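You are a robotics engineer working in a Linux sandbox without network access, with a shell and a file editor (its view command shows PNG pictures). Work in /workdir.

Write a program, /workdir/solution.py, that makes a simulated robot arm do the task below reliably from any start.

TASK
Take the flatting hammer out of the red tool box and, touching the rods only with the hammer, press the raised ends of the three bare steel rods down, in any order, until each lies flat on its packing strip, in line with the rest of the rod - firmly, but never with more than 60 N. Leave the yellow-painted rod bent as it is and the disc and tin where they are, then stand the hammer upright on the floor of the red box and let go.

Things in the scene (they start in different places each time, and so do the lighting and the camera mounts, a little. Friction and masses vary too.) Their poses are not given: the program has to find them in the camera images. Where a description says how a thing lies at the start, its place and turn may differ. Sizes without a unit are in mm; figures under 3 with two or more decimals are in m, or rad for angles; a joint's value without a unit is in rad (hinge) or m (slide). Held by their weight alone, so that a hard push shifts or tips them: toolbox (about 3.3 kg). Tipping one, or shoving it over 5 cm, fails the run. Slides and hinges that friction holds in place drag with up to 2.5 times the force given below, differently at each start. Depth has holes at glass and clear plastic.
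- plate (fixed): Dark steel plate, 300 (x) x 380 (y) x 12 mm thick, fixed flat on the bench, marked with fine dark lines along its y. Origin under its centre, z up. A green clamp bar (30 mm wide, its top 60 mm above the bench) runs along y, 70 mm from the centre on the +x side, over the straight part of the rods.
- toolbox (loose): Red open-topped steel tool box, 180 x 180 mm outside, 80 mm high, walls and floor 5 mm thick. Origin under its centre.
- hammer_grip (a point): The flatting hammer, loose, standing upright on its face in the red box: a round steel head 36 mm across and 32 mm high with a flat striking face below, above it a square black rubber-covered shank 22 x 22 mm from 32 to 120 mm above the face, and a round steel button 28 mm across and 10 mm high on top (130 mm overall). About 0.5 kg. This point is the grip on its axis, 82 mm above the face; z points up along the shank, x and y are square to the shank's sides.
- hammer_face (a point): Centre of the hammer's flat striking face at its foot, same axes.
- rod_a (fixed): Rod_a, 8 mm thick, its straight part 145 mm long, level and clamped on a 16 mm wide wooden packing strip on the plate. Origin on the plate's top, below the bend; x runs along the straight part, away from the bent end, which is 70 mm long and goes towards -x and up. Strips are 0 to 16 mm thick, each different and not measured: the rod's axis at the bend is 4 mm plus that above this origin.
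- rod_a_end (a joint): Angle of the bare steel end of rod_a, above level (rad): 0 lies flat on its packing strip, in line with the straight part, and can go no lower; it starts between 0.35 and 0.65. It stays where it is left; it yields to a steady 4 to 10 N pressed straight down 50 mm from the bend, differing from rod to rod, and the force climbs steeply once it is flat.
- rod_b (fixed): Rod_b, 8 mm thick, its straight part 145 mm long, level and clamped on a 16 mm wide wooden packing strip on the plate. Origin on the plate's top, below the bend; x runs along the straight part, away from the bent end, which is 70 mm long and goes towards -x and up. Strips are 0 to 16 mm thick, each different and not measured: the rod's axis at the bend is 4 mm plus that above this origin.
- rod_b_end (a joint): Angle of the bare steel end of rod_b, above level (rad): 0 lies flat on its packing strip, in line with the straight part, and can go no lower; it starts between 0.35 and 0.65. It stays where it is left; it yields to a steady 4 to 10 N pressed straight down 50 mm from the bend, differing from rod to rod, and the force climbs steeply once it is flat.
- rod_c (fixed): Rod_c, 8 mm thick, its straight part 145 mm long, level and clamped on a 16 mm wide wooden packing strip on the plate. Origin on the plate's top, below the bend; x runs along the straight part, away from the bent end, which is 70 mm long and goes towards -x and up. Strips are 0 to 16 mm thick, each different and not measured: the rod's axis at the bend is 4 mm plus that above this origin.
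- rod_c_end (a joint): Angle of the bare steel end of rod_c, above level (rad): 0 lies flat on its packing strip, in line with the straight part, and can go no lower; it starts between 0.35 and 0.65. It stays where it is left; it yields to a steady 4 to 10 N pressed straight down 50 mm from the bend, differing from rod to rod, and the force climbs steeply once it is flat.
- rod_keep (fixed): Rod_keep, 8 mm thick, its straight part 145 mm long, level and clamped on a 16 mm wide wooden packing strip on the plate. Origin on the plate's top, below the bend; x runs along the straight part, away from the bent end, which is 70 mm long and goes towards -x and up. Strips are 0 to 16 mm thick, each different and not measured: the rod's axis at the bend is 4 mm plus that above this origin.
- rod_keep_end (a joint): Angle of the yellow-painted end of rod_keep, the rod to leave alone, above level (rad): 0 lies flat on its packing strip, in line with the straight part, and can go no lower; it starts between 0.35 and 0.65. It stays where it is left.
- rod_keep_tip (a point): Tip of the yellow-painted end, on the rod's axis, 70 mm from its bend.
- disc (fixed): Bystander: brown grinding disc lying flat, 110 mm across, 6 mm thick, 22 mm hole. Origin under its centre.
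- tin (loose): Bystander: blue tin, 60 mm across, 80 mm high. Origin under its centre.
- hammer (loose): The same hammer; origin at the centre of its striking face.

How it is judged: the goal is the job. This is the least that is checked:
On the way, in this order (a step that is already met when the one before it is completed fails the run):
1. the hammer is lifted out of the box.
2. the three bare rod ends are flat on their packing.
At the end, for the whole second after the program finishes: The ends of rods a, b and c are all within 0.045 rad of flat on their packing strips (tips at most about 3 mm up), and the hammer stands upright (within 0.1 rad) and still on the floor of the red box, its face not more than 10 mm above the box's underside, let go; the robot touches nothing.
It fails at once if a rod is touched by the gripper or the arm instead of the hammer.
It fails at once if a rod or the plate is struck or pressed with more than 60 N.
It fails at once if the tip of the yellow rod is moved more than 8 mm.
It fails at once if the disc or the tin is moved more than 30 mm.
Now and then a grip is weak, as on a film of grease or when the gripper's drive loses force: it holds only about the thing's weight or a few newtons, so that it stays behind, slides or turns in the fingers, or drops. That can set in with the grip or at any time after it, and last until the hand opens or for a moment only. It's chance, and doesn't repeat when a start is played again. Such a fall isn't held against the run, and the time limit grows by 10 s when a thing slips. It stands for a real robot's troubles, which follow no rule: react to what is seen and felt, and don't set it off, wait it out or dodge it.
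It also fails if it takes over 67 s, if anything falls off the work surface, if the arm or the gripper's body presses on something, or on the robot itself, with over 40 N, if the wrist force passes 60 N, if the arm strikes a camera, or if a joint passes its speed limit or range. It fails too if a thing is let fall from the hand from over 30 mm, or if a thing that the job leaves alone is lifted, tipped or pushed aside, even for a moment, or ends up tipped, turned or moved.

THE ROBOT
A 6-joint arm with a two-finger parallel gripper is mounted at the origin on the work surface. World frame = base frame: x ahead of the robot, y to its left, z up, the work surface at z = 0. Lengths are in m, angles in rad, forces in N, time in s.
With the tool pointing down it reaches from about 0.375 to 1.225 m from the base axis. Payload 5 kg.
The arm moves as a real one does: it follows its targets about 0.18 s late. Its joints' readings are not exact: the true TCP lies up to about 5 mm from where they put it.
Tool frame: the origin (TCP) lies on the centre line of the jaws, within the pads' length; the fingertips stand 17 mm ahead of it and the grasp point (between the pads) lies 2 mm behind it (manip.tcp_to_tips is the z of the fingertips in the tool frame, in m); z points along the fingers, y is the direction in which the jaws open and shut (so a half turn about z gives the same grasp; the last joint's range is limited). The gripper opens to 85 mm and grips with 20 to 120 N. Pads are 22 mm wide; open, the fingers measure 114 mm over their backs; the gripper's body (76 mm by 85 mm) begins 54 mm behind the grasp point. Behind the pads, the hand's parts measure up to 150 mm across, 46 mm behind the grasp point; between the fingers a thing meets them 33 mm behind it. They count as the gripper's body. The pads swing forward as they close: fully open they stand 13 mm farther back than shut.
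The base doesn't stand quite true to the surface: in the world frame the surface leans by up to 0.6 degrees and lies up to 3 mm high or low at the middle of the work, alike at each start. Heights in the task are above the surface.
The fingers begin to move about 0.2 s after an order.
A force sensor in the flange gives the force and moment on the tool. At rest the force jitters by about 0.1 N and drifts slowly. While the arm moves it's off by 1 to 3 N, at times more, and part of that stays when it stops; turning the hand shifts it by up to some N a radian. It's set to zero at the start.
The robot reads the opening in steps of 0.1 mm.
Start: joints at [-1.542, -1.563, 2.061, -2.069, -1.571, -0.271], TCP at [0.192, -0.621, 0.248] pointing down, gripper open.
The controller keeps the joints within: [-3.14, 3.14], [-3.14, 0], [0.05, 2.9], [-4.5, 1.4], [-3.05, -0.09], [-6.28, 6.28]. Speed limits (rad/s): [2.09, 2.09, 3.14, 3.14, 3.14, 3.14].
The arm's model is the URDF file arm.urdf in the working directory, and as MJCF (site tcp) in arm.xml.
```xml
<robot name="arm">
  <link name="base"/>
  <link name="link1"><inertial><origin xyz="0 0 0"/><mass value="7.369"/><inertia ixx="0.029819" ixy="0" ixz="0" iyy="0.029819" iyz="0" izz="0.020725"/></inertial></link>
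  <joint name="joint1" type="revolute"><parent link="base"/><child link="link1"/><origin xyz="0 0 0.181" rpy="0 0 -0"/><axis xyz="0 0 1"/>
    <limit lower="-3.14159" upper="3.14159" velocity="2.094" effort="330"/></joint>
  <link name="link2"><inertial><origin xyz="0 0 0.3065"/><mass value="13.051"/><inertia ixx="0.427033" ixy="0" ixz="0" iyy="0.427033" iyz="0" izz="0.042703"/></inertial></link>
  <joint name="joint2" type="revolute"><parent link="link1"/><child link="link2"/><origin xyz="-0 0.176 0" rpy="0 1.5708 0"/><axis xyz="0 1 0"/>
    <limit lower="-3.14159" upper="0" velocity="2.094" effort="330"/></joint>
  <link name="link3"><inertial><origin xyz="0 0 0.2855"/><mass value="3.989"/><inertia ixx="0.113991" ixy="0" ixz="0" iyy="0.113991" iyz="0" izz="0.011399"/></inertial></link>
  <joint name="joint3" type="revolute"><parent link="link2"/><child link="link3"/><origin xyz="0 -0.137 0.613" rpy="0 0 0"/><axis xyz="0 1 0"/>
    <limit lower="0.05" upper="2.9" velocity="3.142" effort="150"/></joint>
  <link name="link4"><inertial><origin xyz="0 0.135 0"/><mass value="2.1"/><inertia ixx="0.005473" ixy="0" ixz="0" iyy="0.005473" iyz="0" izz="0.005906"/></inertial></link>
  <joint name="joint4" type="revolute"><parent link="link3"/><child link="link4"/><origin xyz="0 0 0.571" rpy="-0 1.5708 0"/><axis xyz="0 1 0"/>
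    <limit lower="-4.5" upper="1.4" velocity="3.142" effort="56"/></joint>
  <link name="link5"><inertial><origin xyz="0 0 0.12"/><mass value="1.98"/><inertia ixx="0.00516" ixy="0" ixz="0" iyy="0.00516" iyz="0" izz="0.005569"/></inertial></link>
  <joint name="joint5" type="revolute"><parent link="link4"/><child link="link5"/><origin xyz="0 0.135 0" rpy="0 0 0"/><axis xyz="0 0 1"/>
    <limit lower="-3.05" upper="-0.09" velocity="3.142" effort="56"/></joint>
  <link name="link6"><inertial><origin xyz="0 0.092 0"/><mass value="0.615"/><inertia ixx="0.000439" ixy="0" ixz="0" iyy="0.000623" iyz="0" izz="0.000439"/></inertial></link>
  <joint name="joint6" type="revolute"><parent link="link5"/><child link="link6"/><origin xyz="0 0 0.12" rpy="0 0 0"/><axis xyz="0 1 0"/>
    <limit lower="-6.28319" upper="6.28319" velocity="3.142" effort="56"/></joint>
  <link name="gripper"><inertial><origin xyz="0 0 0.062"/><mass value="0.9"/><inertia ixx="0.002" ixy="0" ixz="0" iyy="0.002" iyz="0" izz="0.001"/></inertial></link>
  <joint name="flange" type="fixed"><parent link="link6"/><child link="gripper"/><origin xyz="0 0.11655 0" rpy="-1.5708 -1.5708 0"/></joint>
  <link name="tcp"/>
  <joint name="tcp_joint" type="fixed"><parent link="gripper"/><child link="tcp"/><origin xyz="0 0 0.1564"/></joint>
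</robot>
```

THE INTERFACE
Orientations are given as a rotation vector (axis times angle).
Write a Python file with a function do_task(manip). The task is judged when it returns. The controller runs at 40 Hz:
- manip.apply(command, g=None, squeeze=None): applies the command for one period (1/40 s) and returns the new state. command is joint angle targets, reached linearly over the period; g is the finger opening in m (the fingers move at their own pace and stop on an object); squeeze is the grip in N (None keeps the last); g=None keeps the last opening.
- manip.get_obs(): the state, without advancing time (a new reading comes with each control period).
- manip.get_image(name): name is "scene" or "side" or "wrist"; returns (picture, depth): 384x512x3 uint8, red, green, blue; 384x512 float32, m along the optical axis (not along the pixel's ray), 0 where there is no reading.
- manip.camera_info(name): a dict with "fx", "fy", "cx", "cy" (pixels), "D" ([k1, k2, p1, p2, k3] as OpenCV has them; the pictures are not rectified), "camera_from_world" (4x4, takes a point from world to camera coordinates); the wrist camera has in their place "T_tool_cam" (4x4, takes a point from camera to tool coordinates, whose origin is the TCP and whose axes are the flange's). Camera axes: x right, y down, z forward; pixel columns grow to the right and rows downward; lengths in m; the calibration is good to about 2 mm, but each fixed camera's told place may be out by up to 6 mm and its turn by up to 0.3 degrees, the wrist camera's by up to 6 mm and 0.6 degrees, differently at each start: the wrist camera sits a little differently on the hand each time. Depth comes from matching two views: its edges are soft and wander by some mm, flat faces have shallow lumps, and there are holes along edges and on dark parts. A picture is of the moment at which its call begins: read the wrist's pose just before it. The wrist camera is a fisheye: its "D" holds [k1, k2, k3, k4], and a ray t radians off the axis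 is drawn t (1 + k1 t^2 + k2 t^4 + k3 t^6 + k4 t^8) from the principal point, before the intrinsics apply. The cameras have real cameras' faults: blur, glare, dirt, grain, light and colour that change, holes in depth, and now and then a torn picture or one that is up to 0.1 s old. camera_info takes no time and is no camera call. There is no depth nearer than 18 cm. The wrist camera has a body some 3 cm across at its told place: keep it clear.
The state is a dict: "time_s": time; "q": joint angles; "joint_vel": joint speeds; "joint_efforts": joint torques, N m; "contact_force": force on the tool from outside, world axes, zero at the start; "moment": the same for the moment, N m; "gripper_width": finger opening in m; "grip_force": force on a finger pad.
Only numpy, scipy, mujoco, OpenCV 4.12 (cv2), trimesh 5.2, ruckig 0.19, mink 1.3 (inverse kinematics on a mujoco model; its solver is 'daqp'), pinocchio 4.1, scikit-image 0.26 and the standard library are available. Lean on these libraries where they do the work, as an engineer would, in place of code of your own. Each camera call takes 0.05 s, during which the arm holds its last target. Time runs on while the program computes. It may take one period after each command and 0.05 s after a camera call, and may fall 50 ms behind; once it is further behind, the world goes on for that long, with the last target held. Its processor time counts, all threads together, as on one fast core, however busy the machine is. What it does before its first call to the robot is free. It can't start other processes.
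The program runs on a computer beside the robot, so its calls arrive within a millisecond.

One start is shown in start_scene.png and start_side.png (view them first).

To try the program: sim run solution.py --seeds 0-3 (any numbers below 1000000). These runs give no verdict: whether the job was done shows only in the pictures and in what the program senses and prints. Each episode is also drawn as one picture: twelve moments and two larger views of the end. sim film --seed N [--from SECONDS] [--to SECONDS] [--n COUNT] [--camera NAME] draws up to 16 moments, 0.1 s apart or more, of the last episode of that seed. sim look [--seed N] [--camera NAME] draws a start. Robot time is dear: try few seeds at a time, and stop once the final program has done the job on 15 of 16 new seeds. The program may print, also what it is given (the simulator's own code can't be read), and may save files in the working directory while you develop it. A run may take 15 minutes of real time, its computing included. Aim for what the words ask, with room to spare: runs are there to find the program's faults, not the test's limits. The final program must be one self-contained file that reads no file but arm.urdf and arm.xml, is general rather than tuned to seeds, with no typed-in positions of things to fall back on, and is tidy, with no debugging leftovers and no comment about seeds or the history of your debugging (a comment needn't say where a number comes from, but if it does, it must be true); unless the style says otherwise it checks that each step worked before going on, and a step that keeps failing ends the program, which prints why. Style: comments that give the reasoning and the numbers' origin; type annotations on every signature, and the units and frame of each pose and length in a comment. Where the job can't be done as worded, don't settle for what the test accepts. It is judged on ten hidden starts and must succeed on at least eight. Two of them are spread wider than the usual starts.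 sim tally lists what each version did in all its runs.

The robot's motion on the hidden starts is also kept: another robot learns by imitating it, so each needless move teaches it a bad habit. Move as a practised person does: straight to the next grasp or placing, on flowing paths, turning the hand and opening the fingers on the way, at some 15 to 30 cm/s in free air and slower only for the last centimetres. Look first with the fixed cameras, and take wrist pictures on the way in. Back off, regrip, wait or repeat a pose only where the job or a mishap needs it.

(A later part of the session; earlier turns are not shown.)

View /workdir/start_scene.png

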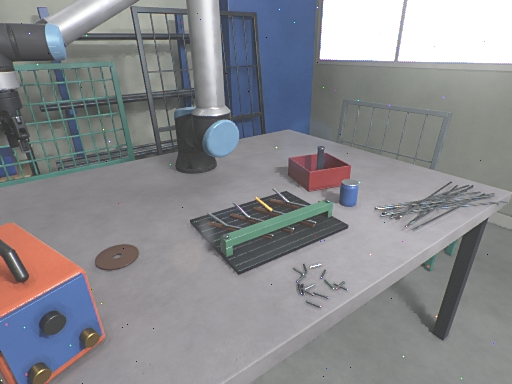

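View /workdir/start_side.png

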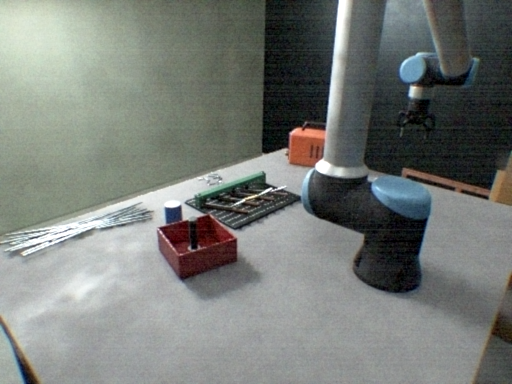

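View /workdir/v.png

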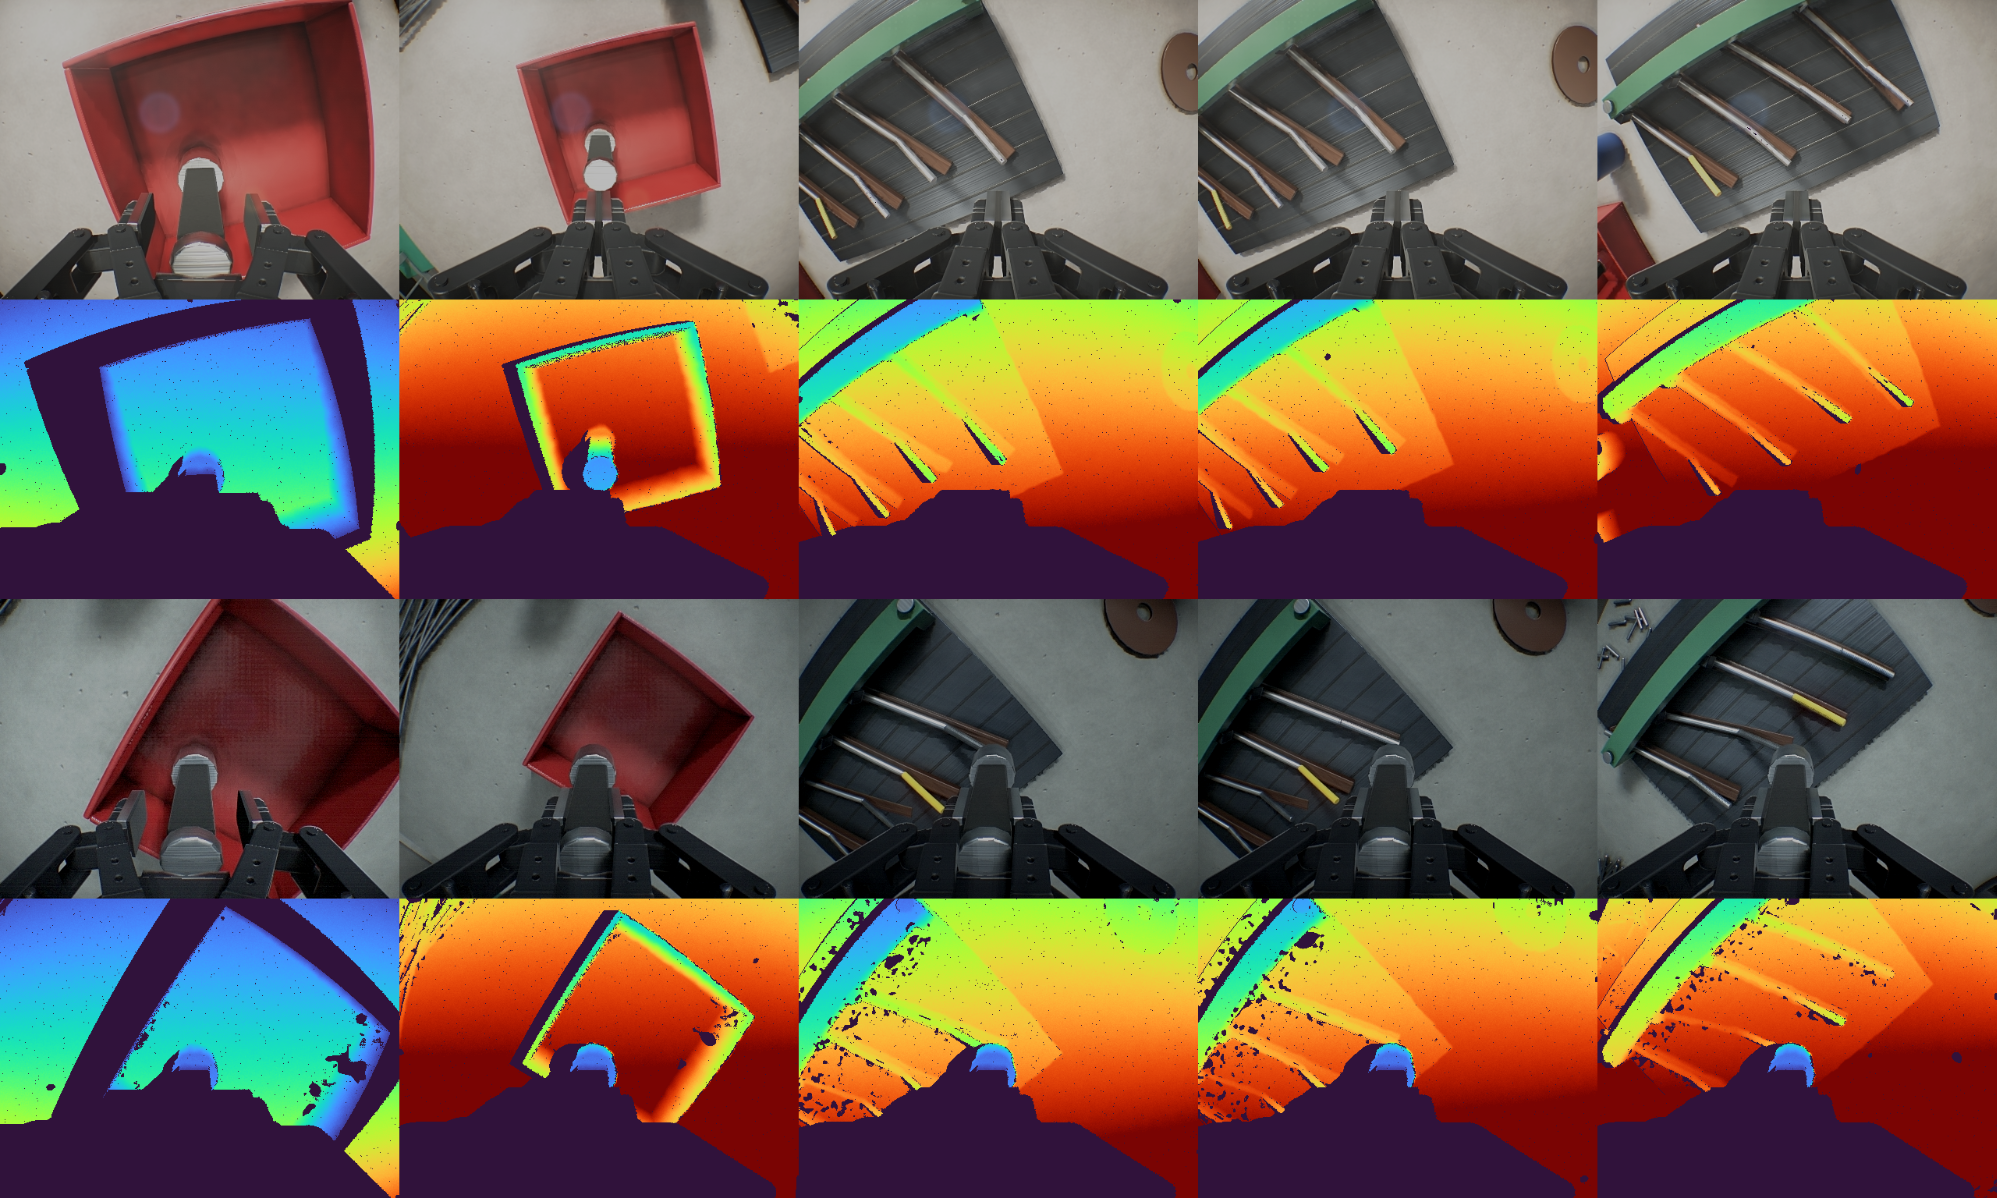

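```bash
cd /workdir; cat > p1_base.py <<'E'
"""Flatten three bent rods with a hammer, then stand the hammer back in its box.

The fixed cameras find the plate, the box and the hammer. The way to the box leads over the
plate, so the wrist camera measures the rods in passing and then the hammer. Each rod end is
pressed along its own arc until the wrist feels it bottom out, and is checked in depth pictures
on the way on. The grip is watched throughout; a hammer that slips is set down or found again.

Lengths are in m, angles in rad, forces in N and times in s. Points and poses are in the world
frame unless a comment names another. A hand pose is [x, y, z, yaw, tilt] of the TCP: yaw is the
heading of the tool's x axis (the camera's side) and tilt a turn about the jaws' axis, 0 being
straight down and positive swinging the fingertips towards that heading.
"""
from __future__ import annotations

from dataclasses import dataclass
from typing import Any, Callable

import cv2
import mink
import mujoco
import numpy as np
import ruckig
from scipy import ndimage
from scipy.optimize import least_squares
from scipy.spatial import cKDTree
from scipy.spatial.transform import Rotation

Array = np.ndarray

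# From the task's description (m).
BAR_OFFSET = 0.070       # plate's centre to the clamp bar, along the plate's x
PLATE_HALF = np.array([0.150, 0.190])
BOX_HALF, BOX_HEIGHT, BOX_FLOOR = 0.090, 0.080, 0.005
HAMMER_LENGTH, HEAD_HEIGHT, HEAD_RADIUS = 0.130, 0.032, 0.018
SHANK_HALF = 0.011
ROD_END, ROD_RADIUS = 0.070, 0.004
PAD_HALF = 0.011         # half a pad's width, along the tool's x
PAD_SWING = 0.013        # how far the open pads stand behind the shut ones
PERIOD, LAG = 0.025, 0.18  # s: the control period, and the arm's delay behind its targets

# TCP above the hammer's face (m). The shut fingertips are then level with the box's rim, so its
# walls are never in the way, and the pads lie wholly on the square shank.
GRIP_HEIGHT = 0.092
SQUEEZE = 100.0          # N
AJAR = 0.050             # m: jaw opening that leaves 11 mm either side of the hammer's button
LOOK_HEIGHT = 0.205      # m: TCP height at which the hammer's top is past the 18 cm depth limit
SURVEY_HEIGHT = 0.180    # m: TCP height at which all four rods fit into one wrist picture
CARRY_HEIGHT = 0.105     # m: hammer's face in transit, 25 mm over the box's rim and the tin

FAST, ACCELERATION = 0.28, 0.9  # m/s and m/s^2 in free air
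BEND_SPEED = 0.05        # m/s while a rod end yields
# Against a flat rod the arm measured about 12 N/mm, so at this speed (m/s) the lag adds some
# 13 N after the stop is ordered: a press ends near 28 N, under half of the 60 N allowed.
CREEP = 0.006
FLAT_FORCE = 15.0        # N: twice the 7 N with which the stiffest rod yields at its tip
TRIES = 3


class Failure(Exception):
    """A step kept failing; the message says why."""


class Slip(Exception):
    """The hammer is no longer held firmly."""


def heading(angle: float) -> Array:
    """Horizontal unit vector [x, y] at an angle from the x axis."""
    return np.array([np.cos(angle), np.sin(angle)])


def axes(angle: float) -> Array:
    """2x2 matrix whose columns are the x and y axes of a frame turned by an angle."""
    return np.column_stack([heading(angle), heading(angle + np.pi / 2)])


def nearest_turn(angle: float, near: float, period: float) -> float:
    """The equivalent of an angle, modulo a symmetry's period, that lies closest to `near`."""
    return near + (angle - near + period / 2) % period - period / 2


def hand_rotation(yaw: float, tilt: float) -> Array:
    """3x3 rotation from the tool frame to the world."""
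    return Rotation.from_euler("ZXY", [yaw, np.pi, tilt]).as_matrix()


def hand_pose(xy: Array, z: float, yaw: float, tilt: float = 0.0) -> Array:
    """Hand pose [x, y, z, yaw, tilt] from its parts."""
    return np.array([xy[0], xy[1], z, yaw, tilt])


# --------------------------------------------------------------------------------- cameras

@dataclass
class Picture:
    """The pixels of one picture that have depth."""
    points: Array    # Nx3, world, m
    colours: Array   # Nx3, red, green, blue
    tool: Array      # 4x4, tool to world when it was taken


class Camera:
    """Lens model and mount of one camera."""

    def __init__(self, info: dict[str, Any]) -> None:
        self.matrix = np.array([[info["fx"], 0, info["cx"]], [0, info["fy"], info["cy"]], [0, 0, 1.0]])
        self.distortion = np.array(info["D"], float)
        self.on_wrist = "T_tool_cam" in info
        # 4x4, camera to tool for the wrist camera and camera to world for the fixed ones.
        self.mount = (np.array(info["T_tool_cam"], float) if self.on_wrist
                      else np.linalg.inv(info["camera_from_world"]))
        lens = cv2.fisheye if self.on_wrist else cv2
        pixels = np.stack(np.meshgrid(np.arange(512.0), np.arange(384.0)), -1).reshape(-1, 1, 2)
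        flat = lens.undistortPoints(pixels, self.matrix, self.distortion).reshape(384, 512, 2)
        self.rays = np.dstack([flat, np.ones((384, 512))]).astype(np.float32)  # camera frame, z = 1

    def unproject(self, image: Array, depth: Array, tool: Array) -> Picture:
        """World points of a picture taken with the tool at `tool` (4x4, tool to world)."""
        pose = (tool @ self.mount if self.on_wrist else self.mount).astype(np.float32)
        valid = depth > 0
        points = cv2.transform(self.rays * depth[..., None], pose[:3])
        return Picture(points[valid], image[valid], tool)

    def project(self, points: Array) -> Array:
        """Pixels (...x2) of points (...x3, m) given in the frame that the camera is mounted in."""
        local = ((points - self.mount[:3, 3]) @ self.mount[:3, :3]).reshape(-1, 1, 3)
        lens = cv2.fisheye if self.on_wrist else cv2
        pixels = lens.projectPoints(local, np.zeros(3), np.zeros(3), self.matrix, self.distortion)[0]
        return pixels.reshape(*points.shape[:-1], 2).astype(np.float32)


def centre_wrist_camera(camera: Camera, image: Array, opening: float, tips: float) -> None:
    """Correct the wrist camera's place on the hand from the outline of the open, dark pads.

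    The told place may be 6 mm out, which is half a pad. `opening` is the gap between the pads
    and `tips` the z of the open fingertips in the tool frame (m).
    """
    brightness = np.log(cv2.GaussianBlur(image.astype(np.float32).mean(2), (0, 0), 1.0) + 20)
    edge, outward = [], []  # tool frame, m: points on the outline, and 1 mm steps off the pad
    for side in (-1, 1):
        inner = side * opening / 2
        edge += [[PAD_HALF, inner + side * y, tips] for y in np.linspace(0.001, 0.005, 4)]
        edge += [[x, inner, tips] for x in np.linspace(-0.007, 0.008, 5)]
        edge += [[-PAD_HALF, inner, tips - z] for z in np.linspace(0.005, 0.024, 5)]
        outward += [[0.001, 0, 0]] * 4 + [[0, -side * 0.001, 0]] * 10
    edge, outward = np.array(edge), np.array(outward)
    shift, contrast = np.zeros(3), np.zeros(1)
    for pitch, steps, reach in ((0.002, 4, 1.2), (0.0005, 3, 0.6)):  # a coarse grid, then a fine one
        grid = shift + pitch * (np.indices((2 * steps + 1,) * 3).reshape(3, -1).T - steps)
        outside, inside = (cv2.remap(brightness, camera.project(edge + step - grid[:, None]), None,
                                     cv2.INTER_LINEAR) for step in (reach * outward, -reach * outward))
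        contrast = np.sqrt(np.maximum(outside - inside, 0)).mean(1)
        shift = grid[contrast.argmax()]
    if contrast.max() > 0.4:  # a true outline scores 0.7 to 0.9; without one the told place stays
        camera.mount[:3, 3] += shift


def fit_plane(points: Array, start: float, tolerance: float) -> Array:
    """[a, b, c] of the plane z = ax + by + c that most points near the height `start` lie on (m)."""
    design = np.column_stack([points[:, :2], np.ones(len(points))])
    plane = np.array([0.0, 0.0, start])
    for band in (3 * tolerance, 1.5 * tolerance, tolerance, tolerance):
        near = np.abs(design @ plane - points[:, 2]) < band
        if near.sum() > 20:
            plane = np.linalg.lstsq(design[near], points[near, 2], rcond=None)[0]
    return plane


def clusters(xy: Array, cell: float, least: int) -> list[Array]:
    """Masks of the groups of at least `least` points that touch on a grid (m), largest first."""
    if len(xy) < least:
        return []
    index = tuple(((xy - xy.min(0)) / cell).astype(int).T)
    counts = np.zeros([i.max() + 1 for i in index], int)
    np.add.at(counts, index, 1)
    labels = ndimage.label(ndimage.binary_dilation(counts > 1))[0][index]
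    sizes = np.bincount(labels)
    return [labels == i for i in np.argsort(-sizes) if i > 0 and sizes[i] >= least]


def consensus(rows: list[Array], radius: float) -> Array:
    """The largest set of rows whose leading [x, y] lie within `radius` (m) of one of them.

    A stale picture from a moving hand puts things in the wrong place; it is outvoted here.
    """
    if not rows:
        return np.empty((0, 2))
    table = np.array(rows)
    close = np.linalg.norm(table[:, None, :2] - table[None, :, :2], axis=2) < radius
    return table[close[close.sum(1).argmax()]]


E
cat > p2_see.py <<'E'
# ------------------------------------------------------------- the scene, from the fixed cameras

@dataclass
class Frame:
    """A level frame on the bench."""
    centre: Array   # [x, y], world, m
    yaw: float

    def local(self, xy: Array) -> Array:
        """World [x, y] in this frame (m)."""
        return (xy - self.centre) @ axes(self.yaw)

    def world(self, xy: Array) -> Array:
        """This frame's [x, y] in the world (m)."""
        return self.centre + xy @ axes(self.yaw).T


def over_bench(pictures: list[Picture]) -> tuple[Array, Array]:
    """Points within reach, z being the height over the bench (m), and colours relative to the bench's.

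    Levelling each picture on the bench removes most of its camera's mounting error, and dividing
    by the grey bench's colour removes the tint of the light.
    """
    all_points, all_colours = [], []
    for picture in pictures:
        x, y, z = picture.points.T
        keep = (x > 0) & (np.abs(np.hypot(x, y) - 0.725) < 0.5) & (z > -0.03) & (z < 0.2)
        points, colours = picture.points[keep], picture.colours[keep].astype(np.float32)
        if len(points) < 1000:
            continue
        plane = fit_plane(points[::11], np.median(points[::11, 2]), 0.004)
        points[:, 2] -= points[:, :2] @ plane[:2] + plane[2]
        all_points.append(points)
        all_colours.append(colours / np.maximum(np.median(colours[::11], axis=0), 1))
    if not all_points:
        return np.empty((0, 3)), np.empty((0, 3))
    return np.vstack(all_points), np.vstack(all_colours)


def find_plate(points: Array, colours: Array) -> Frame | None:
    """The plate's frame, from its green clamp bar, which is nearly as long as the plate is wide."""
    red, green, blue = colours.T
    tops = points[(green > 1.15 * red) & (green > 1.04 * blue) & (np.abs(points[:, 2] - 0.058) < 0.018), :2]
    for group in clusters(tops, 0.015, 60):
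        middle = tops[group].mean(0)
        along = np.linalg.svd(tops[group] - middle, full_matrices=False)[2][0]
        ends = np.percentile((tops[group] - middle) @ along, [1, 99])
        if not 0.30 < ends[1] - ends[0] < 0.41:
            continue
        bar = Frame(middle + along * ends.mean(), np.arctan2(-along[0], along[1]))
        # The plate reaches 220 mm from the bar on its -x side, but only 80 mm on the other.
        x, y = bar.local(points[::5, :2]).T
        raised = (np.abs(y) < 0.15) & (np.abs(np.abs(x) - 0.15) < 0.05) & (np.abs(points[::5, 2] - 0.014) < 0.007)
        yaw = nearest_turn(bar.yaw + np.pi * (np.sign(x[raised]).sum() > 0), 0.0, 2 * np.pi)
        return Frame(bar.centre - BAR_OFFSET * heading(yaw), yaw)
    return None


def find_box(points: Array, colours: Array) -> tuple[Frame, Array] | None:
    """The red box's frame, and roughly the [x, y] (m) of the hammer that stands out of it."""
    red, green, blue = colours.T
    walls = points[(red > 1.4 * green) & (red > 1.4 * blue) & (np.abs(points[:, 2] - 0.06) < 0.03), :2]
    tall = points[points[:, 2] > BOX_HEIGHT + 0.022]
    for group in clusters(walls, 0.015, 100):
        turns = np.linspace(0, np.pi / 2, 18, endpoint=False)
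        spans = np.array([np.percentile(walls[group][::3] @ axes(turn), [2, 98], axis=0) for turn in turns])
        best = np.diff(spans, axis=1).prod(axis=2).argmin()
        box = Frame(axes(turns[best]) @ spans[best].mean(0), turns[best])
        inside = tall[np.abs(box.local(tall[:, :2])).max(1) < BOX_HALF - 0.01]
        if (np.abs(np.diff(spans[best], axis=0) - 2 * BOX_HALF).max() < 0.04 and len(inside) >= 10
                and np.median(inside[:, 2]) < HAMMER_LENGTH + 0.01):
            return box, np.median(inside[:, :2], axis=0)
    return None


# ------------------------------------------------------------------ rods, from the wrist camera

@dataclass
class Ridge:
    """The top line of one rod in one picture."""
    origin: Array    # [x, y] of some point of the line, world, m
    yaw: float       # heading from the tip towards the clamp
    along: Array     # m from the origin, ascending
    height: Array    # m over the plate at each of these
    plate_z: float   # world z of the plate's top at the origin, m
    yellow: float    # how yellow the outer end is, see yellowness


@dataclass
class Rod:
    """One rod."""
    bend: Array      # [x, y], world, m
    yaw: float       # heading from the tip towards the clamp
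    top: float       # world z of the straight part's top, m
    angle: float     # of the end, above level
    yellow: float

    def tip(self, angle: float) -> Array:
        """[x, y, z] (m) of the tip's highest point with the end at an angle."""
        out = ROD_END * np.cos(angle) - ROD_RADIUS * np.sin(angle)
        up = ROD_END * np.sin(angle) + ROD_RADIUS * (np.cos(angle) - 1)
        return np.append(self.bend - out * heading(self.yaw), self.top + up)


def yellowness(colours: Array) -> Array:
    """About 0.5 for yellow paint, 0.1 for wood and 0 for steel, whatever the brightness."""
    colours = colours.astype(np.float32)
    return (colours[..., :2].min(-1) - colours[..., 2]) / (colours.max(-1) + 10)


def find_ridges(picture: Picture, plate: Frame) -> list[Ridge]:
    """The long, narrow things that stand up from the plate on the near side of the clamp."""
    xy = plate.local(picture.points[:, :2])
    keep = (np.abs(xy[:, 0] + 0.07) < 0.10) & (np.abs(xy[:, 1]) < PLATE_HALF[1] + 0.01)
    points, colours, xy = picture.points[keep], picture.colours[keep], xy[keep]
    bare = points[(np.abs(xy) < PLATE_HALF - 0.02).all(1)][::9]
    if len(bare) < 500:
        return []
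    plane = fit_plane(bare, np.percentile(bare[:, 2], 40), 0.0018)
    height = points[:, 2] - points[:, :2] @ plane[:2] - plane[2]
    keep = (height > 0.004) & (height < 0.072)  # a tip on the thickest strip stands 66 mm high
    xy, height, colours = xy[keep], height[keep], colours[keep]

    # Hough transform on a 4 mm grid in the plate's frame: it bridges the holes in the depth.
    votes = np.unique(np.round(xy / 0.004).astype(int) @ [1, 1j])
    votes = 0.004 * np.column_stack([votes.real, votes.imag])
    turns = np.arange(-1.0, 1.0, 0.025)
    normals = np.column_stack([-np.sin(turns), np.cos(turns)])
    ridges = []
    while len(ridges) < 4 and len(votes) > 30:
        bins = np.round(votes @ normals.T / 0.004).astype(int) + 75 + 150 * np.arange(len(turns))
        counts = np.bincount(bins.ravel(), minlength=150 * len(turns)).reshape(-1, 150)
        turn, offset = np.unravel_index(ndimage.convolve1d(counts, [1, 1, 1]).argmax(), counts.shape)
        line = Frame(normals[turn] * (offset - 75) * 0.004, turns[turn])
        votes = votes[np.abs(line.local(votes)[:, 1]) > 0.018]
        for width in (0.013, 0.009):  # first the whole strip, then just the rod
            along, across = line.local(xy).T
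            near = np.abs(across) < width
            crest = trace_crest(along[near], across[near], height[near])
            if len(crest) < 20:
                break
            slope, shift = np.polyfit(crest[:, 0], crest[:, 1], 1)
            line = Frame(line.world(np.array([0.0, shift])), line.yaw + np.arctan(slope))
        else:
            outer = near & (along < crest[0, 0] + 0.045) & (height > np.interp(along, *crest.T[::2]) - 0.006)
            origin = plate.world(line.centre)
            # Glare bleaches the middle of a rod, so its colour is judged by the richest pixels.
            ridges.append(Ridge(origin, plate.yaw + line.yaw, crest[:, 0], crest[:, 2],
                                plane @ [*origin, 1], np.percentile(yellowness(colours[outer]), 85)))
    return ridges


def trace_crest(along: Array, across: Array, height: Array) -> Array:
    """Mean [along, across, height] (m) of the highest points in each 3 mm slice, from the tip on."""
    if len(along) < 100:
        return np.empty((0, 3))
    slices = ((along - along.min()) / 0.003).astype(int)
    tops = np.zeros(slices.max() + 1)
    np.maximum.at(tops, slices, height)
    high = height > tops[slices] - 0.003
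    count = np.maximum(np.bincount(slices[high]), 1)
    crest = np.column_stack([np.bincount(slices[high], v[high]) / count for v in (along, across, height)])
    crest = crest[np.bincount(slices) >= 4]
    if len(crest) == 0:
        return crest
    # The strip runs on under and past the tip, so the rod starts at the first high slice.
    lead = crest[crest[:, 0] < crest[0, 0] + 0.03, 2]
    return crest[np.argmax(lead > lead.max() - 0.001):]


def fit_rod(ridge: Ridge) -> Array | None:
    """[bend x, bend y, yaw, top, angle, yellow] as in Rod, if the ridge has a bent rod's shape."""
    along, height = ridge.along, ridge.height
    fit = least_squares(lambda p: p[1] + np.maximum(p[0] - along, 0) * np.tan(p[2]) - height,
                        [along[0] + 0.06, np.median(height[-10:]), 0.5],
                        loss="soft_l1", f_scale=0.001, x_scale=[0.01, 0.01, 0.1], max_nfev=20)
    bend, level, angle = fit.x
    length = (bend - along[0]) / np.cos(angle)
    if not (0.2 < angle < 0.85 and abs(length - ROD_END) < 0.015 and along[-1] > bend + 0.025):
        return None
    # Averaging over the round top reads about 1 mm low, as touching it showed.
    top = ridge.plate_z + level + 0.001
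    return np.array([*(ridge.origin + bend * heading(ridge.yaw)), ridge.yaw, top, angle, ridge.yellow])


def merge_rods(sightings: list[Array]) -> list[Rod]:
    """The rods on which at least two sightings (rows of fit_rod) agree."""
    rods = []
    while len(rods) < 4 and len(group := consensus(sightings, 0.006)) >= 2:
        x, y, yaw, top, angle, yellow = np.median(group, axis=0)
        rods.append(Rod(np.array([x, y]), yaw, top, angle, yellow))
        sightings = [row for row in sightings if np.hypot(row[0] - x, row[1] - y) > 0.04]
    return rods


def end_angle(ridges: list[Ridge], rod: Rod) -> float | None:
    """The angle above level at which a known rod's end is now seen, if it is seen."""
    for ridge in ridges:
        bend, aside = Frame(ridge.origin, ridge.yaw).local(rod.bend)
        out = bend - ridge.along  # m from the bend towards the tip
        end, straight = (out > 0.035) & (out < 0.062), (out < -0.005) & (out > -0.045)
        if abs(aside) < 0.008 and end.sum() >= 4 and straight.sum() >= 4:
            return float(np.arctan(np.median((ridge.height[end] - np.median(ridge.height[straight])) / out[end])))
    return None


def yellow_from_afar(camera: Camera, image: Array, rod: Rod) -> float:
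    """How yellow a rod's end looks in a fixed camera's picture, allowing 3 pixels of error."""
    line = np.linspace(np.append(rod.bend, rod.top), rod.tip(rod.angle), 10)[3:-1]
    columns, rows = np.clip(np.round(camera.project(line)).astype(int), 3, [508, 380]).T
    return float(np.median([yellowness(image[r - 3:r + 4, c - 3:c + 4]).max() for r, c in zip(rows, columns)]))


# ---------------------------------------------------------------- hammer, from the wrist camera

def find_standing_hammer(picture: Picture, near: Array) -> Array | None:
    """[x, y, z] (m) of the top of an upright hammer within 45 mm of `near`, and its shank's yaw."""
    points = picture.points[(np.abs(picture.points[:, :2] - near) < 0.045).all(1)].astype(float)
    high = points[np.abs(points[:, 2] - HAMMER_LENGTH - 0.015) < 0.03]
    if len(high) < 200:
        return None
    top = np.median(high[high[:, 2] > np.percentile(high[:, 2], 90) - 0.003, 2])
    # The button's centre comes from its outline, which holes in its middle don't shift.
    directions = heading(np.arange(8) * np.pi / 8).T
    low, far = np.percentile(high[np.abs(high[:, 2] - top) < 0.003, :2] @ directions.T, [1, 99], axis=0)
    if np.abs(far - low - 0.026).max() > 0.005:  # not the whole 28 mm disc, less its soft edge
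        return None
    centre = np.linalg.lstsq(directions, (low + far) / 2, rcond=None)[0]
    shank = points[(points[:, 2] < top - 0.02) & (points[:, 2] > top - 0.088), :2] - centre
    shank = shank[np.linalg.norm(shank, axis=1) < 0.02]
    if len(shank) < 40:
        return None
    shank = shank[::max(1, len(shank) // 300)]

    def off_square(p: Array) -> Array:
        """Distances (m) from a square at [x, y, yaw], which is tied loosely to the button."""
        return np.append(np.abs((shank - p[:2]) @ axes(p[2])).max(1) - SHANK_HALF, 2 * p[:2])

    start = min((np.array([0, 0, turn]) for turn in np.arange(18) * np.pi / 36),
                key=lambda p: np.minimum(np.abs(off_square(p)), 0.003).sum())
    fit = least_squares(off_square, start, loss="soft_l1", f_scale=0.001, x_scale=[0.01, 0.01, 1], max_nfev=20)
    return np.array([*centre, top, fit.x[2]])


def merge_hammer(sightings: Array, near_yaw: float) -> Array:
    """One [x, y, z, yaw] from rows of find_standing_hammer, with the yaw closest to `near_yaw`."""
    mean = np.angle(np.exp(4j * sightings[:, 3]).sum()) / 4
    yaw = np.median([nearest_turn(turn, mean, np.pi / 2) for turn in sightings[:, 3]])
    return np.append(np.median(sightings[:, :3], axis=0), nearest_turn(yaw, near_yaw, np.pi / 2))


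def held_face(picture: Picture) -> Array | None:
    """Where the held hammer's face is, in the tool frame (m), from the shoulder of its head."""
    local = (picture.points[::2] - picture.tool[:3, 3]) @ picture.tool[:3, :3]
    local = local[(np.abs(local[:, 0]) < 0.045) & (np.abs(local[:, 1]) < 0.009) & (local[:, 2] < 0.115)]
    return local


E
cat > p3_arm.py <<'E'
# ------------------------------------------------------------------------------------- motion

class Arm:
    """Moves the hand along straight, jerk-limited strokes that overlap into flowing curves.

    The target is the sum of all strokes under way, so the next stroke can begin while the last
    one slows down, and a correction can be laid over a move without stopping it.
    """

    def __init__(self, manip: Any, model: mujoco.MjModel) -> None:
        self.manip = manip
        self.state = manip.get_obs()
        self.measured = mink.Configuration(model, self.state["q"])
        self.commanded = mink.Configuration(model, self.state["q"])
        self.task = mink.FrameTask("tcp", "site", position_cost=1.0, orientation_cost=1.0)
        self.limits = [mink.ConfigurationLimit(model, gain=1.0, min_distance_from_limits=0.02)]
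        tool = self.tool()
        self.origin = hand_pose(tool[:2, 3], tool[2, 3], np.arctan2(tool[1, 0], tool[0, 0]))
        self.strokes: list[tuple[float, ruckig.Trajectory, Array]] = []  # start, 0..1 profile, change
        self.clock = 0.0
        self.opening: float | None = None  # m
        self.watch: Callable[[], None] | None = None  # called after every period; may raise

    def tool(self) -> Array:
        """4x4, tool to world, as the joints read now."""
        self.measured.update(self.state["q"])
        return self.measured.get_transform_frame_to_world("tcp", "site").as_matrix()

    def target(self) -> Array:
        """The hand pose commanded now."""
        return self.origin + sum(change * profile.at_time(np.clip(self.clock - start, 0, profile.duration))[0][0]
                                 for start, profile, change in self.strokes)

    def goal(self) -> Array:
        """The hand pose at which the queued strokes end."""
        return self.origin + sum(change for _, _, change in self.strokes)

    def remaining(self) -> float:
        """Time until the queued strokes end (s); negative once they have."""
        return max((start + profile.duration for start, profile, _ in self.strokes), default=-np.inf) - self.clock

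    def move(self, pose: Array, speed: float = FAST, overlap: float = 0.0) -> None:
        """Queue a stroke to a hand pose at `speed` (m/s), to begin `overlap` s before the rest end."""
        change = pose - self.goal()
        # A radian counts as 0.2 m, so that the hand turns at up to 1.4 rad/s.
        length = max(np.linalg.norm(change[:3]), 0.2 * np.linalg.norm(change[3:]) * speed / FAST, 1e-4)
        request, profile = ruckig.InputParameter(1), ruckig.Trajectory(1)
        request.target_position = [1.0]
        request.max_velocity = [speed / length]
        request.max_acceleration = [ACCELERATION / length]
        request.max_jerk = [10 * ACCELERATION / length]
        ruckig.Ruckig(1).calculate(request, profile)
        self.strokes.append((self.clock + max(self.remaining() - overlap, 0.0), profile, change))

    def halt(self) -> None:
        """Drop all strokes and hold the present target; the arm's lag rounds off the stop."""
        self.origin, self.strokes = self.target(), []

    def recoil(self) -> None:
        """Drop all strokes and hold the hand where it is, so that it doesn't push on by its lag."""
        self.halt()
        self.origin[:3] = self.tool()[:3, 3]

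    def solve(self, configuration: mink.Configuration, pose: Array, rounds: int) -> None:
        """Bring a configuration to a hand pose by inverse kinematics."""
        turn = mink.SO3.from_matrix(hand_rotation(pose[3], pose[4]))
        self.task.set_target(mink.SE3.from_rotation_and_translation(turn, pose[:3]))
        for _ in range(rounds):
            step = mink.solve_ik(configuration, [self.task], 1.0, "daqp", 1e-6, limits=self.limits)
            configuration.integrate_inplace(step, 1.0)

    def step(self, periods: int = 1) -> None:
        """Command one period, in which the target advances by `periods` periods of its strokes."""
        self.clock += periods * PERIOD
        self.solve(self.commanded, self.target(), 2)
        self.state = self.manip.apply(self.commanded.q, g=self.opening, squeeze=SQUEEZE)
        if self.watch:
            self.watch()

    def run(self, leave: float = 0.0, until: Callable[[], bool] = lambda: False) -> bool:
        """Go on until the strokes have `leave` s left, or, returning True, until a test holds."""
        while self.remaining() > leave:
            self.step()
            if until():
                return True
        return False

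    def wait(self, timeout: float, until: Callable[[], bool] = lambda: False) -> bool:
        """Go on for `timeout` s, or, returning True, until a test holds."""
        for _ in range(round(timeout / PERIOD)):
            self.step()
            if until():
                return True
        return False

    def look(self, camera: Camera) -> Picture:
        """A wrist picture on the move; takes 0.125 s.

        The call holds the target for two periods, so the target runs one period ahead before it
        and catches up one after it, and the arm's lag smooths what is left.
        """
        self.step()
        self.step(2)
        self.state = self.manip.get_obs()
        tool = self.tool()
        image, depth = self.manip.get_image("wrist")
        self.step(2)
        return camera.unproject(image, depth, tool)


E
cat > p4_job.py <<'E'
# ------------------------------------------------------------------------------------ the job

class Job:
    """The steps of the task and what has been learnt about the scene."""

    def __init__(self, manip: Any, model: mujoco.MjModel) -> None:
        self.manip = manip
        self.cameras = {name: Camera(manip.camera_info(name)) for name in ("scene", "side", "wrist")}
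        self.arm = Arm(manip, model)
        self.images: dict[str, Array] = {}
        self.rods: list[Rod] = []
        self.reach = GRIP_HEIGHT
        self.plate, self.box, self.hammer = self.find_things()

    def look(self) -> Picture:
        return self.arm.look(self.cameras["wrist"])

    def find_things(self) -> tuple[Frame, Frame, Array]:
        for _ in range(TRIES):
            pictures = []
            for name in ("scene", "side"):
                image, depth = self.manip.get_image(name)
                self.images[name] = cv2.medianBlur(image, 3)
                pictures.append(self.cameras[name].unproject(self.images[name], depth, np.eye(4)))
            points, colours = over_bench(pictures)
            plate, box = find_plate(points, colours), find_box(points, colours)
            if plate and box:
                return plate, *box
        raise Failure("the fixed cameras don't show the " + ("box with the hammer" if plate else "plate"))

    def survey_rods(self) -> None:
        arm, plate = self.arm, self.plate
        side = np.sign(plate.local(self.hammer)[1])
        image, _ = self.manip.get_image("wrist")
        arm.move(hand_pose(plate.world(np.array([-0.085, -0.11 * side])), SURVEY_HEIGHT, plate.yaw))
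        arm.move(hand_pose(plate.world(np.array([-0.085, 0.11 * side])), SURVEY_HEIGHT, plate.yaw), overlap=0.41)
        arm.move(hand_pose(self.hammer, LOOK_HEIGHT, plate.yaw), overlap=0.41)
        arm.step()
        centre_wrist_camera(self.cameras["wrist"], image, arm.state["gripper_width"], self.manip.tcp_to_tips - PAD_SWING)
        progress = lambda: side * plate.local(arm.tool()[:2, 3])[1]
        arm.run(until=lambda: progress() > -0.15)
        sightings = []
        while progress() < 0.09 and arm.remaining() > 0:
            fits = map(fit_rod, find_ridges(self.look(), plate))
            sightings += [fit for fit in fits if fit is not None]
        rods = merge_rods(sightings)
        assert len(rods) == 4
        score = [rod.yellow + yellow_from_afar(self.cameras["scene"], self.images["scene"], rod) for rod in rods]
        print(len(sightings), np.round(score, 2), np.round([r.yellow for r in rods], 2))
        self.all_rods = rods
        self.rods = sorted((rod for rod, s in zip(rods, score) if s < max(score)), key=lambda r: side * plate.local(r.bend)[1])

    def pick(self) -> None:
        arm = self.arm
        want = self.rods[0].yaw
        sightings, turned = [], False
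        arm.run(until=lambda: np.linalg.norm(arm.tool()[:2, 3] - self.hammer) < 0.22)
        while arm.remaining() > 0.35 or len(consensus(sightings, 0.004)) < 2:
            if arm.remaining() < -1.0:
                raise Failure("no hammer")
            if (seen := find_standing_hammer(self.look(), self.hammer)) is not None:
                sightings.append(seen)
                if not turned:
                    turned = True
                    want = nearest_turn(seen[3], (want + arm.goal()[3]) / 2, np.pi / 2)
                    arm.move(hand_pose(seen[:2], LOOK_HEIGHT, want), overlap=np.inf)
        x, y, top, yaw = merge_hammer(consensus(sightings, 0.004), want)
        print(np.round(sightings, 4))
        self.floor = top - HAMMER_LENGTH
        arm.opening = AJAR
        arm.move(hand_pose((x, y), self.floor + GRIP_HEIGHT, yaw), 0.2, overlap=0.35)
        arm.run()
        arm.opening = 0.0
        arm.wait(1.2, lambda: arm.state["grip_force"] > 0.8 * SQUEEZE)
        arm.move(hand_pose((x, y), CARRY_HEIGHT + GRIP_HEIGHT, yaw))

    def press(self, rod: Rod, first: bool) -> None:
        arm = self.arm
        def over(angle, gap=0.0):
            tip = rod.tip(angle)
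            return hand_pose(tip[:2] + 0.004 * heading(rod.yaw), tip[2] + gap + self.reach, rod.yaw)
        above = over(rod.angle)
        above[2] = arm.goal()[2]
        arm.move(above, overlap=0.15 if first else 0.2)
        arm.move(over(rod.angle, 0.008), 0.2, overlap=0.35 if first else 0.25)
        arm.run(0.5)
        while arm.remaining() > 0.2:
            self.check(self.look())
        arm.run(0.12)
        free = arm.state["contact_force"][2]
        arm.move(over(rod.angle / 2), BEND_SPEED, overlap=0.12)
        arm.move(over(0.0, 0.003), BEND_SPEED, overlap=0.148)
        arm.move(over(0.0, -0.006), CREEP, overlap=0.06)
        felt = arm.run(-LAG, lambda: arm.state["contact_force"][2] - free > FLAT_FORCE)
        arm.halt()
        print("press", felt, round((arm.tool()[2, 3] - over(0)[2]) * 1000, 1), round(arm.state["time_s"], 2))
        rod.angle = 0.0
        arm.wait(0.1)

    def check(self, picture):
        ridges = find_ridges(picture, self.plate)
        print("  angles", [None if (a := end_angle(ridges, r)) is None else round(a, 3) for r in self.all_rods])

    def run(self) -> None:
        arm = self.arm
        self.survey_rods()
        self.pick()
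        for i, rod in enumerate(self.rods):
            if i:
                up = arm.goal()
                up[2] = max(r.tip(r.angle)[2] for r in self.all_rods) + 0.018 + self.reach
                arm.move(up)
            self.press(rod, i == 0)
        up = arm.goal()
        up[2] = CARRY_HEIGHT + self.reach
        arm.move(up)
        yaw = up[3]
        arm.move(hand_pose(self.box.centre, up[2], yaw), overlap=0.3)
        arm.move(hand_pose(self.box.centre, self.floor + self.reach + 0.004, yaw), 0.2, overlap=0.3)
        arm.wait(0.7)
        for _ in range(3):
            self.check(self.look())
        arm.run(0.4)
        free = arm.state["contact_force"][2]
        arm.move(hand_pose(self.box.centre, self.floor + self.reach - 0.006, yaw), 0.01, overlap=0.08)
        print("down", arm.run(-LAG, lambda: arm.state["contact_force"][2] - free > 4.0), arm.tool()[2, 3] - self.floor - self.reach)
        arm.recoil()
        arm.opening = AJAR
        arm.wait(1.0, lambda: arm.state["gripper_width"] > 0.03)
        arm.move(hand_pose(self.box.centre, LOOK_HEIGHT, yaw))
        arm.run(-0.1)
        print(find_standing_hammer(self.look(), self.box.centre), self.box.centre)


def do_task(manip: Any) -> None:
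    cv2.setNumThreads(1)
    try:
        Job(manip, mujoco.MjModel.from_xml_path("arm.xml")).run()
    except Failure as failure:
        print("Stopped:", failure)
E
cat > rec.py <<'E'


_do_task = do_task
def do_task(manip):
    import pickle, time
    class Rec:
        tcp_to_tips = manip.tcp_to_tips
        log, pics = [], []
        def get_obs(s): return manip.get_obs()
        def camera_info(s, n): return manip.camera_info(n)
        def get_image(s, n):
            o = manip.get_obs(); r = manip.get_image(n); s.pics.append((n, o, *r)); return r
        def apply(s, q, g=None, squeeze=None):
            o = manip.apply(q, g=g, squeeze=squeeze); s.log.append((np.array(q), g, o))
            if o['time_s'] > LIMIT: raise SystemExit('dev time limit')
            return o
    LIMIT = 64
    r = Rec()
    try: _do_task(r)
    finally:
        info = {n: manip.camera_info(n) for n in ('scene', 'side', 'wrist')}
        name = 'data/run_%d.pkl' % (time.time_ns() // 1000 % 10**11)
        g = np.array([o['grip_force'] for _, _, o in r.log]); c = np.array([x == 0 for _, x, _ in r.log]); t = np.array([o['time_s'] for _, _, o in r.log])
        weak = c & (g < 60) & np.array([c[max(0, i - 28):i].all() for i in range(len(c))])
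        print(name, 'WEAK at %.2f' % t[weak][0] if weak.any() else '')
        pickle.dump(dict(info=info, log=r.log, pics=r.pics), open(name, 'wb'))
E
cat > mk.sh <<'E'
cat p1_base.py p2_see.py p3_arm.py p4_job.py > solution.py; cat solution.py rec.py > dev.py
E
sh mk.sh
cat > t6.py <<'E'
from solution import *
import pickle,glob,time
cv2.setNumThreads(1)
np.set_printoptions(precision=3,suppress=True,linewidth=200)
for f in sorted(glob.glob('data/fix*')):
    d=pickle.load(open(f,'rb'));t=time.time();cams={n:Camera(d[n+'_info']) for n in('scene','side','wrist')};t1=time.time()
    for ns in (('scene','side'),('scene',),('side',)):
        t2=time.time();P,C=over_bench([cams[n].unproject(cv2.medianBlur(d[n][0][0],3),d[n][0][1],np.eye(4)) for n in ns]);print(ns,find_plate(P,C),find_box(P,C),round(time.time()-t2,3))
    m=cams['wrist'].mount[:3,3].copy();t2=time.time();centre_wrist_camera(cams['wrist'],d['wrist'][0][0],.0854,.004);print((cams['wrist'].mount[:3,3]-m)*1000,time.time()-t2,t1-t)
for f in sorted(glob.glob('data/fly*')):
    d=pickle.load(open(f,'rb'));cam=Camera(d['info']['wrist']);c=d['c'];pl=Frame(c['plate'],c['yaw']);S=[];sc=Camera(d['info']['scene'])
    centre_wrist_camera(cam,d['pics']['wrist'][0],.0854,.004)
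    for s in d['shots']:
        t=time.time();p=cam.unproject(s['im'],s['dep'],s['T'])
        if abs(pl.local(s['T'][:2,3])[1])<.15: S+=[r for r in map(fit_rod,find_ridges(p,pl)) if r is not None];dt=time.time()-t
    print(len(S),dt)
    for r in merge_rods(S):print(pl.local(r.bend),r,yellow_from_afar(sc,cv2.medianBlur(d['pics']['scene'][0],3),r))
E
python t6.py | sed 's/np.float64//g;s/array//g' | cut -c1-260
```

```text
('scene', 'side') Frame(centre=([ 0.707, -0.154]), yaw=(-0.3055321296029767)) (Frame(centre=([0.516, 0.4  ]), yaw=(1.48352986419518)), ([0.548, 0.437], dtype=float32)) 0.026
('scene',) Frame(centre=([ 0.71 , -0.155]), yaw=(-0.31240788300568667)) (Frame(centre=([0.519, 0.404]), yaw=(1.48352986419518)), ([0.556, 0.426], dtype=float32)) 0.015
('side',) Frame(centre=([ 0.695, -0.142]), yaw=(-0.3253369629383087)) (Frame(centre=([0.514, 0.402]), yaw=(1.48352986419518)), ([0.546, 0.441], dtype=float32)) 0.014
[3.5 4.5 3.5] 0.008939266204833984 0.04654645919799805
('scene', 'side') Frame(centre=([ 0.649, -0.198]), yaw=(0.27135583758354187)) (Frame(centre=([0.43 , 0.332]), yaw=(1.3962634015954636)), ([0.401, 0.338], dtype=float32)) 0.026
('scene',) Frame(centre=([ 0.651, -0.2  ]), yaw=(0.2655729651451111)) (Frame(centre=([0.428, 0.331]), yaw=(1.3962634015954636)), ([0.408, 0.334], dtype=float32)) 0.015
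('side',) Frame(centre=([ 0.641, -0.199]), yaw=(0.26263007521629333)) (Frame(centre=([0.43 , 0.334]), yaw=(1.3962634015954636)), ([0.398, 0.342], dtype=float32)) 0.013
[0. 0. 6.] 0.008285999298095703 0.03947138786315918
('scene', 'side') Frame(centre=([ 0.637, -0.078]), yaw=(-0.06016460259492007)) (Frame(centre=([0.543, 0.345]), yaw=(1.3089969389957472)), ([0.532, 0.388], dtype=float32)) 0.025
('scene',) Frame(centre=([ 0.639, -0.078]), yaw=(-0.06846109231049624)) (Frame(centre=([0.543, 0.341]), yaw=(1.3089969389957472)), ([0.536, 0.374], dtype=float32)) 0.014
('side',) Frame(centre=([ 0.631, -0.067]), yaw=(-0.0605422668159008)) (Frame(centre=([0.543, 0.353]), yaw=(1.3089969389957472)), ([0.529, 0.391], dtype=float32)) 0.013
[ 5.  -0.5  2.5] 0.008263349533081055 0.037175655364990234
('scene', 'side') Frame(centre=([ 0.535, -0.185]), yaw=(-0.49219957192475405)) (Frame(centre=([0.575, 0.302]), yaw=(0.17453292519943295)), ([0.559, 0.313], dtype=float32)) 0.026
('scene',) Frame(centre=([ 0.538, -0.186]), yaw=(-0.5084208567910871)) (Frame(centre=([0.578, 0.299]), yaw=(0.17453292519943295)), ([0.563, 0.307], dtype=float32)) 0.014
('side',) None (Frame(centre=([0.573, 0.303]), yaw=(0.17453292519943295)), ([0.553, 0.32 ], dtype=float32)) 0.013
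[ 4.  -1.5  5. ] 0.008142471313476562 0.03593111038208008
('scene', 'side') Frame(centre=([ 0.651, -0.162]), yaw=(-0.03144589264924136)) (Frame(centre=([0.56 , 0.231]), yaw=(1.3089969389957472)), ([0.554, 0.19 ], dtype=float32)) 0.025
('scene',) Frame(centre=([ 0.651, -0.162]), yaw=(-0.033471973734446436)) (Frame(centre=([0.56 , 0.229]), yaw=(1.3089969389957472)), ([0.56 , 0.184], dtype=float32)) 0.014
('side',) None (Frame(centre=([0.557, 0.234]), yaw=(1.2217304763960306)), ([0.549, 0.198], dtype=float32)) 0.012
[-3.5 -1.   0.5] 0.00851750373840332 0.0411374568939209
('scene', 'side') Frame(centre=([ 0.583, -0.147]), yaw=(-0.11761442025239077)) (Frame(centre=([0.506, 0.231]), yaw=(1.48352986419518)), ([0.503, 0.223], dtype=float32)) 0.026
('scene',) Frame(centre=([ 0.586, -0.155]), yaw=(-0.13068738778168765)) (Frame(centre=([0.505, 0.227]), yaw=(1.48352986419518)), ([0.508, 0.215], dtype=float32)) 0.014
('side',) Frame(centre=([ 0.572, -0.133]), yaw=(-0.1321389228105545)) (Frame(centre=([0.504, 0.233]), yaw=(1.48352986419518)), ([0.496, 0.228], dtype=float32)) 0.013
[ 1.  -1.5  7.5] 0.008293628692626953 0.03746986389160156
('scene', 'side') Frame(centre=([ 0.637, -0.157]), yaw=(0.22633400757844058)) (Frame(centre=([0.55 , 0.222]), yaw=(1.3962634015954636)), ([0.512, 0.201], dtype=float32)) 0.025
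('scene',) Frame(centre=([ 0.639, -0.161]), yaw=(0.22323742707306948)) (Frame(centre=([0.547, 0.222]), yaw=(1.3962634015954636)), ([0.512, 0.197], dtype=float32)) 0.013
('side',) Frame(centre=([ 0.633, -0.153]), yaw=(0.2247819026284894)) (Frame(centre=([0.551, 0.22 ]), yaw=(1.3089969389957472)), ([0.512, 0.206], dtype=float32)) 0.012
[ 0.   0.5 -2. ] 0.008552312850952148 0.03571128845214844
('scene', 'side') Frame(centre=([ 0.539, -0.111]), yaw=(-0.27146807511384097)) (Frame(centre=([0.563, 0.33 ]), yaw=(0.17453292519943295)), ([0.584, 0.356], dtype=float32)) 0.024
('scene',) Frame(centre=([ 0.541, -0.112]), yaw=(-0.2750438769632062)) (Frame(centre=([0.563, 0.333]), yaw=(0.17453292519943295)), ([0.59 , 0.345], dtype=float32)) 0.013
('side',) Frame(centre=([ 0.531, -0.107]), yaw=(-0.2771998643875122)) (Frame(centre=([0.562, 0.333]), yaw=(0.17453292519943295)), ([0.579, 0.359], dtype=float32)) 0.012
[1.  2.  4.5] 0.007969856262207031 0.03552961349487305
16 0.0211184024810791
[-0.042  0.047] Rod(bend=([ 0.598, -0.031]), yaw=(0.44209238504024867), top=(0.029693781014554756), angle=(0.41382678901081194), yellow=(0.05019988864660263)) 0.03305784985423088
[-0.04 -0.11] Rod(bend=([ 0.59 , -0.187]), yaw=(0.31825880775609605), top=(0.02501876543468127), angle=(0.606870051896607), yellow=(0.019848182797431946)) 0.07385730743408203
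[-0.029 -0.03 ] Rod(bend=([ 0.607, -0.108]), yaw=(0.48471777150385115), top=(0.027133398304857337), angle=(0.5494938800203146), yellow=(0.025276118889451027)) 0.043478261679410934
[-0.041  0.132] Rod(bend=([0.605, 0.054]), yaw=(0.4594169837658941), top=(0.028983120509599034), angle=(0.6013759821834814), yellow=(0.3265306055545807)) 0.2738095223903656
18 0.021623611450195312
[-0.044  0.055] Rod(bend=([ 0.592, -0.158]), yaw=(0.6872807421375253), top=(0.023999048998665604), angle=(0.5463231415975167), yellow=(0.0)) 0.029069768264889717
[-0.039 -0.029] Rod(bend=([ 0.62 , -0.237]), yaw=(0.6784681650595584), top=(0.02839247530269117), angle=(0.37261707838365893), yellow=(0.0)) 0.03666666895151138
[-0.037 -0.109] Rod(bend=([ 0.643, -0.314]), yaw=(0.8180899922264722), top=(0.029773034182869845), angle=(0.6221744470630524), yellow=(0.3412792384624481)) 0.34315013885498047
[-0.025  0.13 ] Rod(bend=([ 0.589, -0.081]), yaw=(0.8660325983085375), top=(0.023011345952264534), angle=(0.45896601740739607), yellow=(0.002670952584594488)) 0.020924929529428482
18 0.019075870513916016
[-0.045  0.043] Rod(bend=([ 0.517, -0.126]), yaw=(0.01650380492661474), top=(0.028386425124799632), angle=(0.3867616964664068), yellow=(0.009183766320347786)) 0.11426639556884766
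[-0.03  -0.032] Rod(bend=([ 0.495, -0.199]), yaw=(0.11534623796130217), top=(0.033650997789263), angle=(0.564829037454092), yellow=(0.12755101919174194)) 0.3712121248245239
[-0.031 -0.117] Rod(bend=([ 0.454, -0.274]), yaw=(-0.042962389178331645), top=(0.023424138591256347), angle=(0.46556983846932704), yellow=(0.010204081423580647)) 0.0870828926563263
[-0.033  0.125] Rod(bend=([ 0.565, -0.059]), yaw=(-0.11005281561102936), top=(0.029944980064085427), angle=(0.5554444074398147), yellow=(0.0025847258511930704)) 0.08649031817913055
16 0.01895451545715332
[-0.045 -0.108] Rod(bend=([ 0.633, -0.243]), yaw=(0.15424961588194375), top=(0.02778321068267553), angle=(0.5055516699625311), yellow=(-0.02040816331282258)) 0.04529914632439613
[-0.048 -0.033] Rod(bend=([ 0.653, -0.17 ]), yaw=(0.10159494925814297), top=(0.027244220878801843), angle=(0.5815661244743634), yellow=(0.517399787902832)) 0.31509435176849365
[-0.031  0.131] Rod(bend=([ 0.718, -0.02 ]), yaw=(0.09682603396121137), top=(0.034712607265050405), angle=(0.3848957270861015), yellow=(0.02112970408052206)) 0.050611935555934906
[-0.035  0.046] Rod(bend=([ 0.688, -0.099]), yaw=(0.29724981153935337), top=(0.020023946781965486), angle=(0.5392555472604593), yellow=(-0.08819518610835075)) -0.022641509771347046
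```

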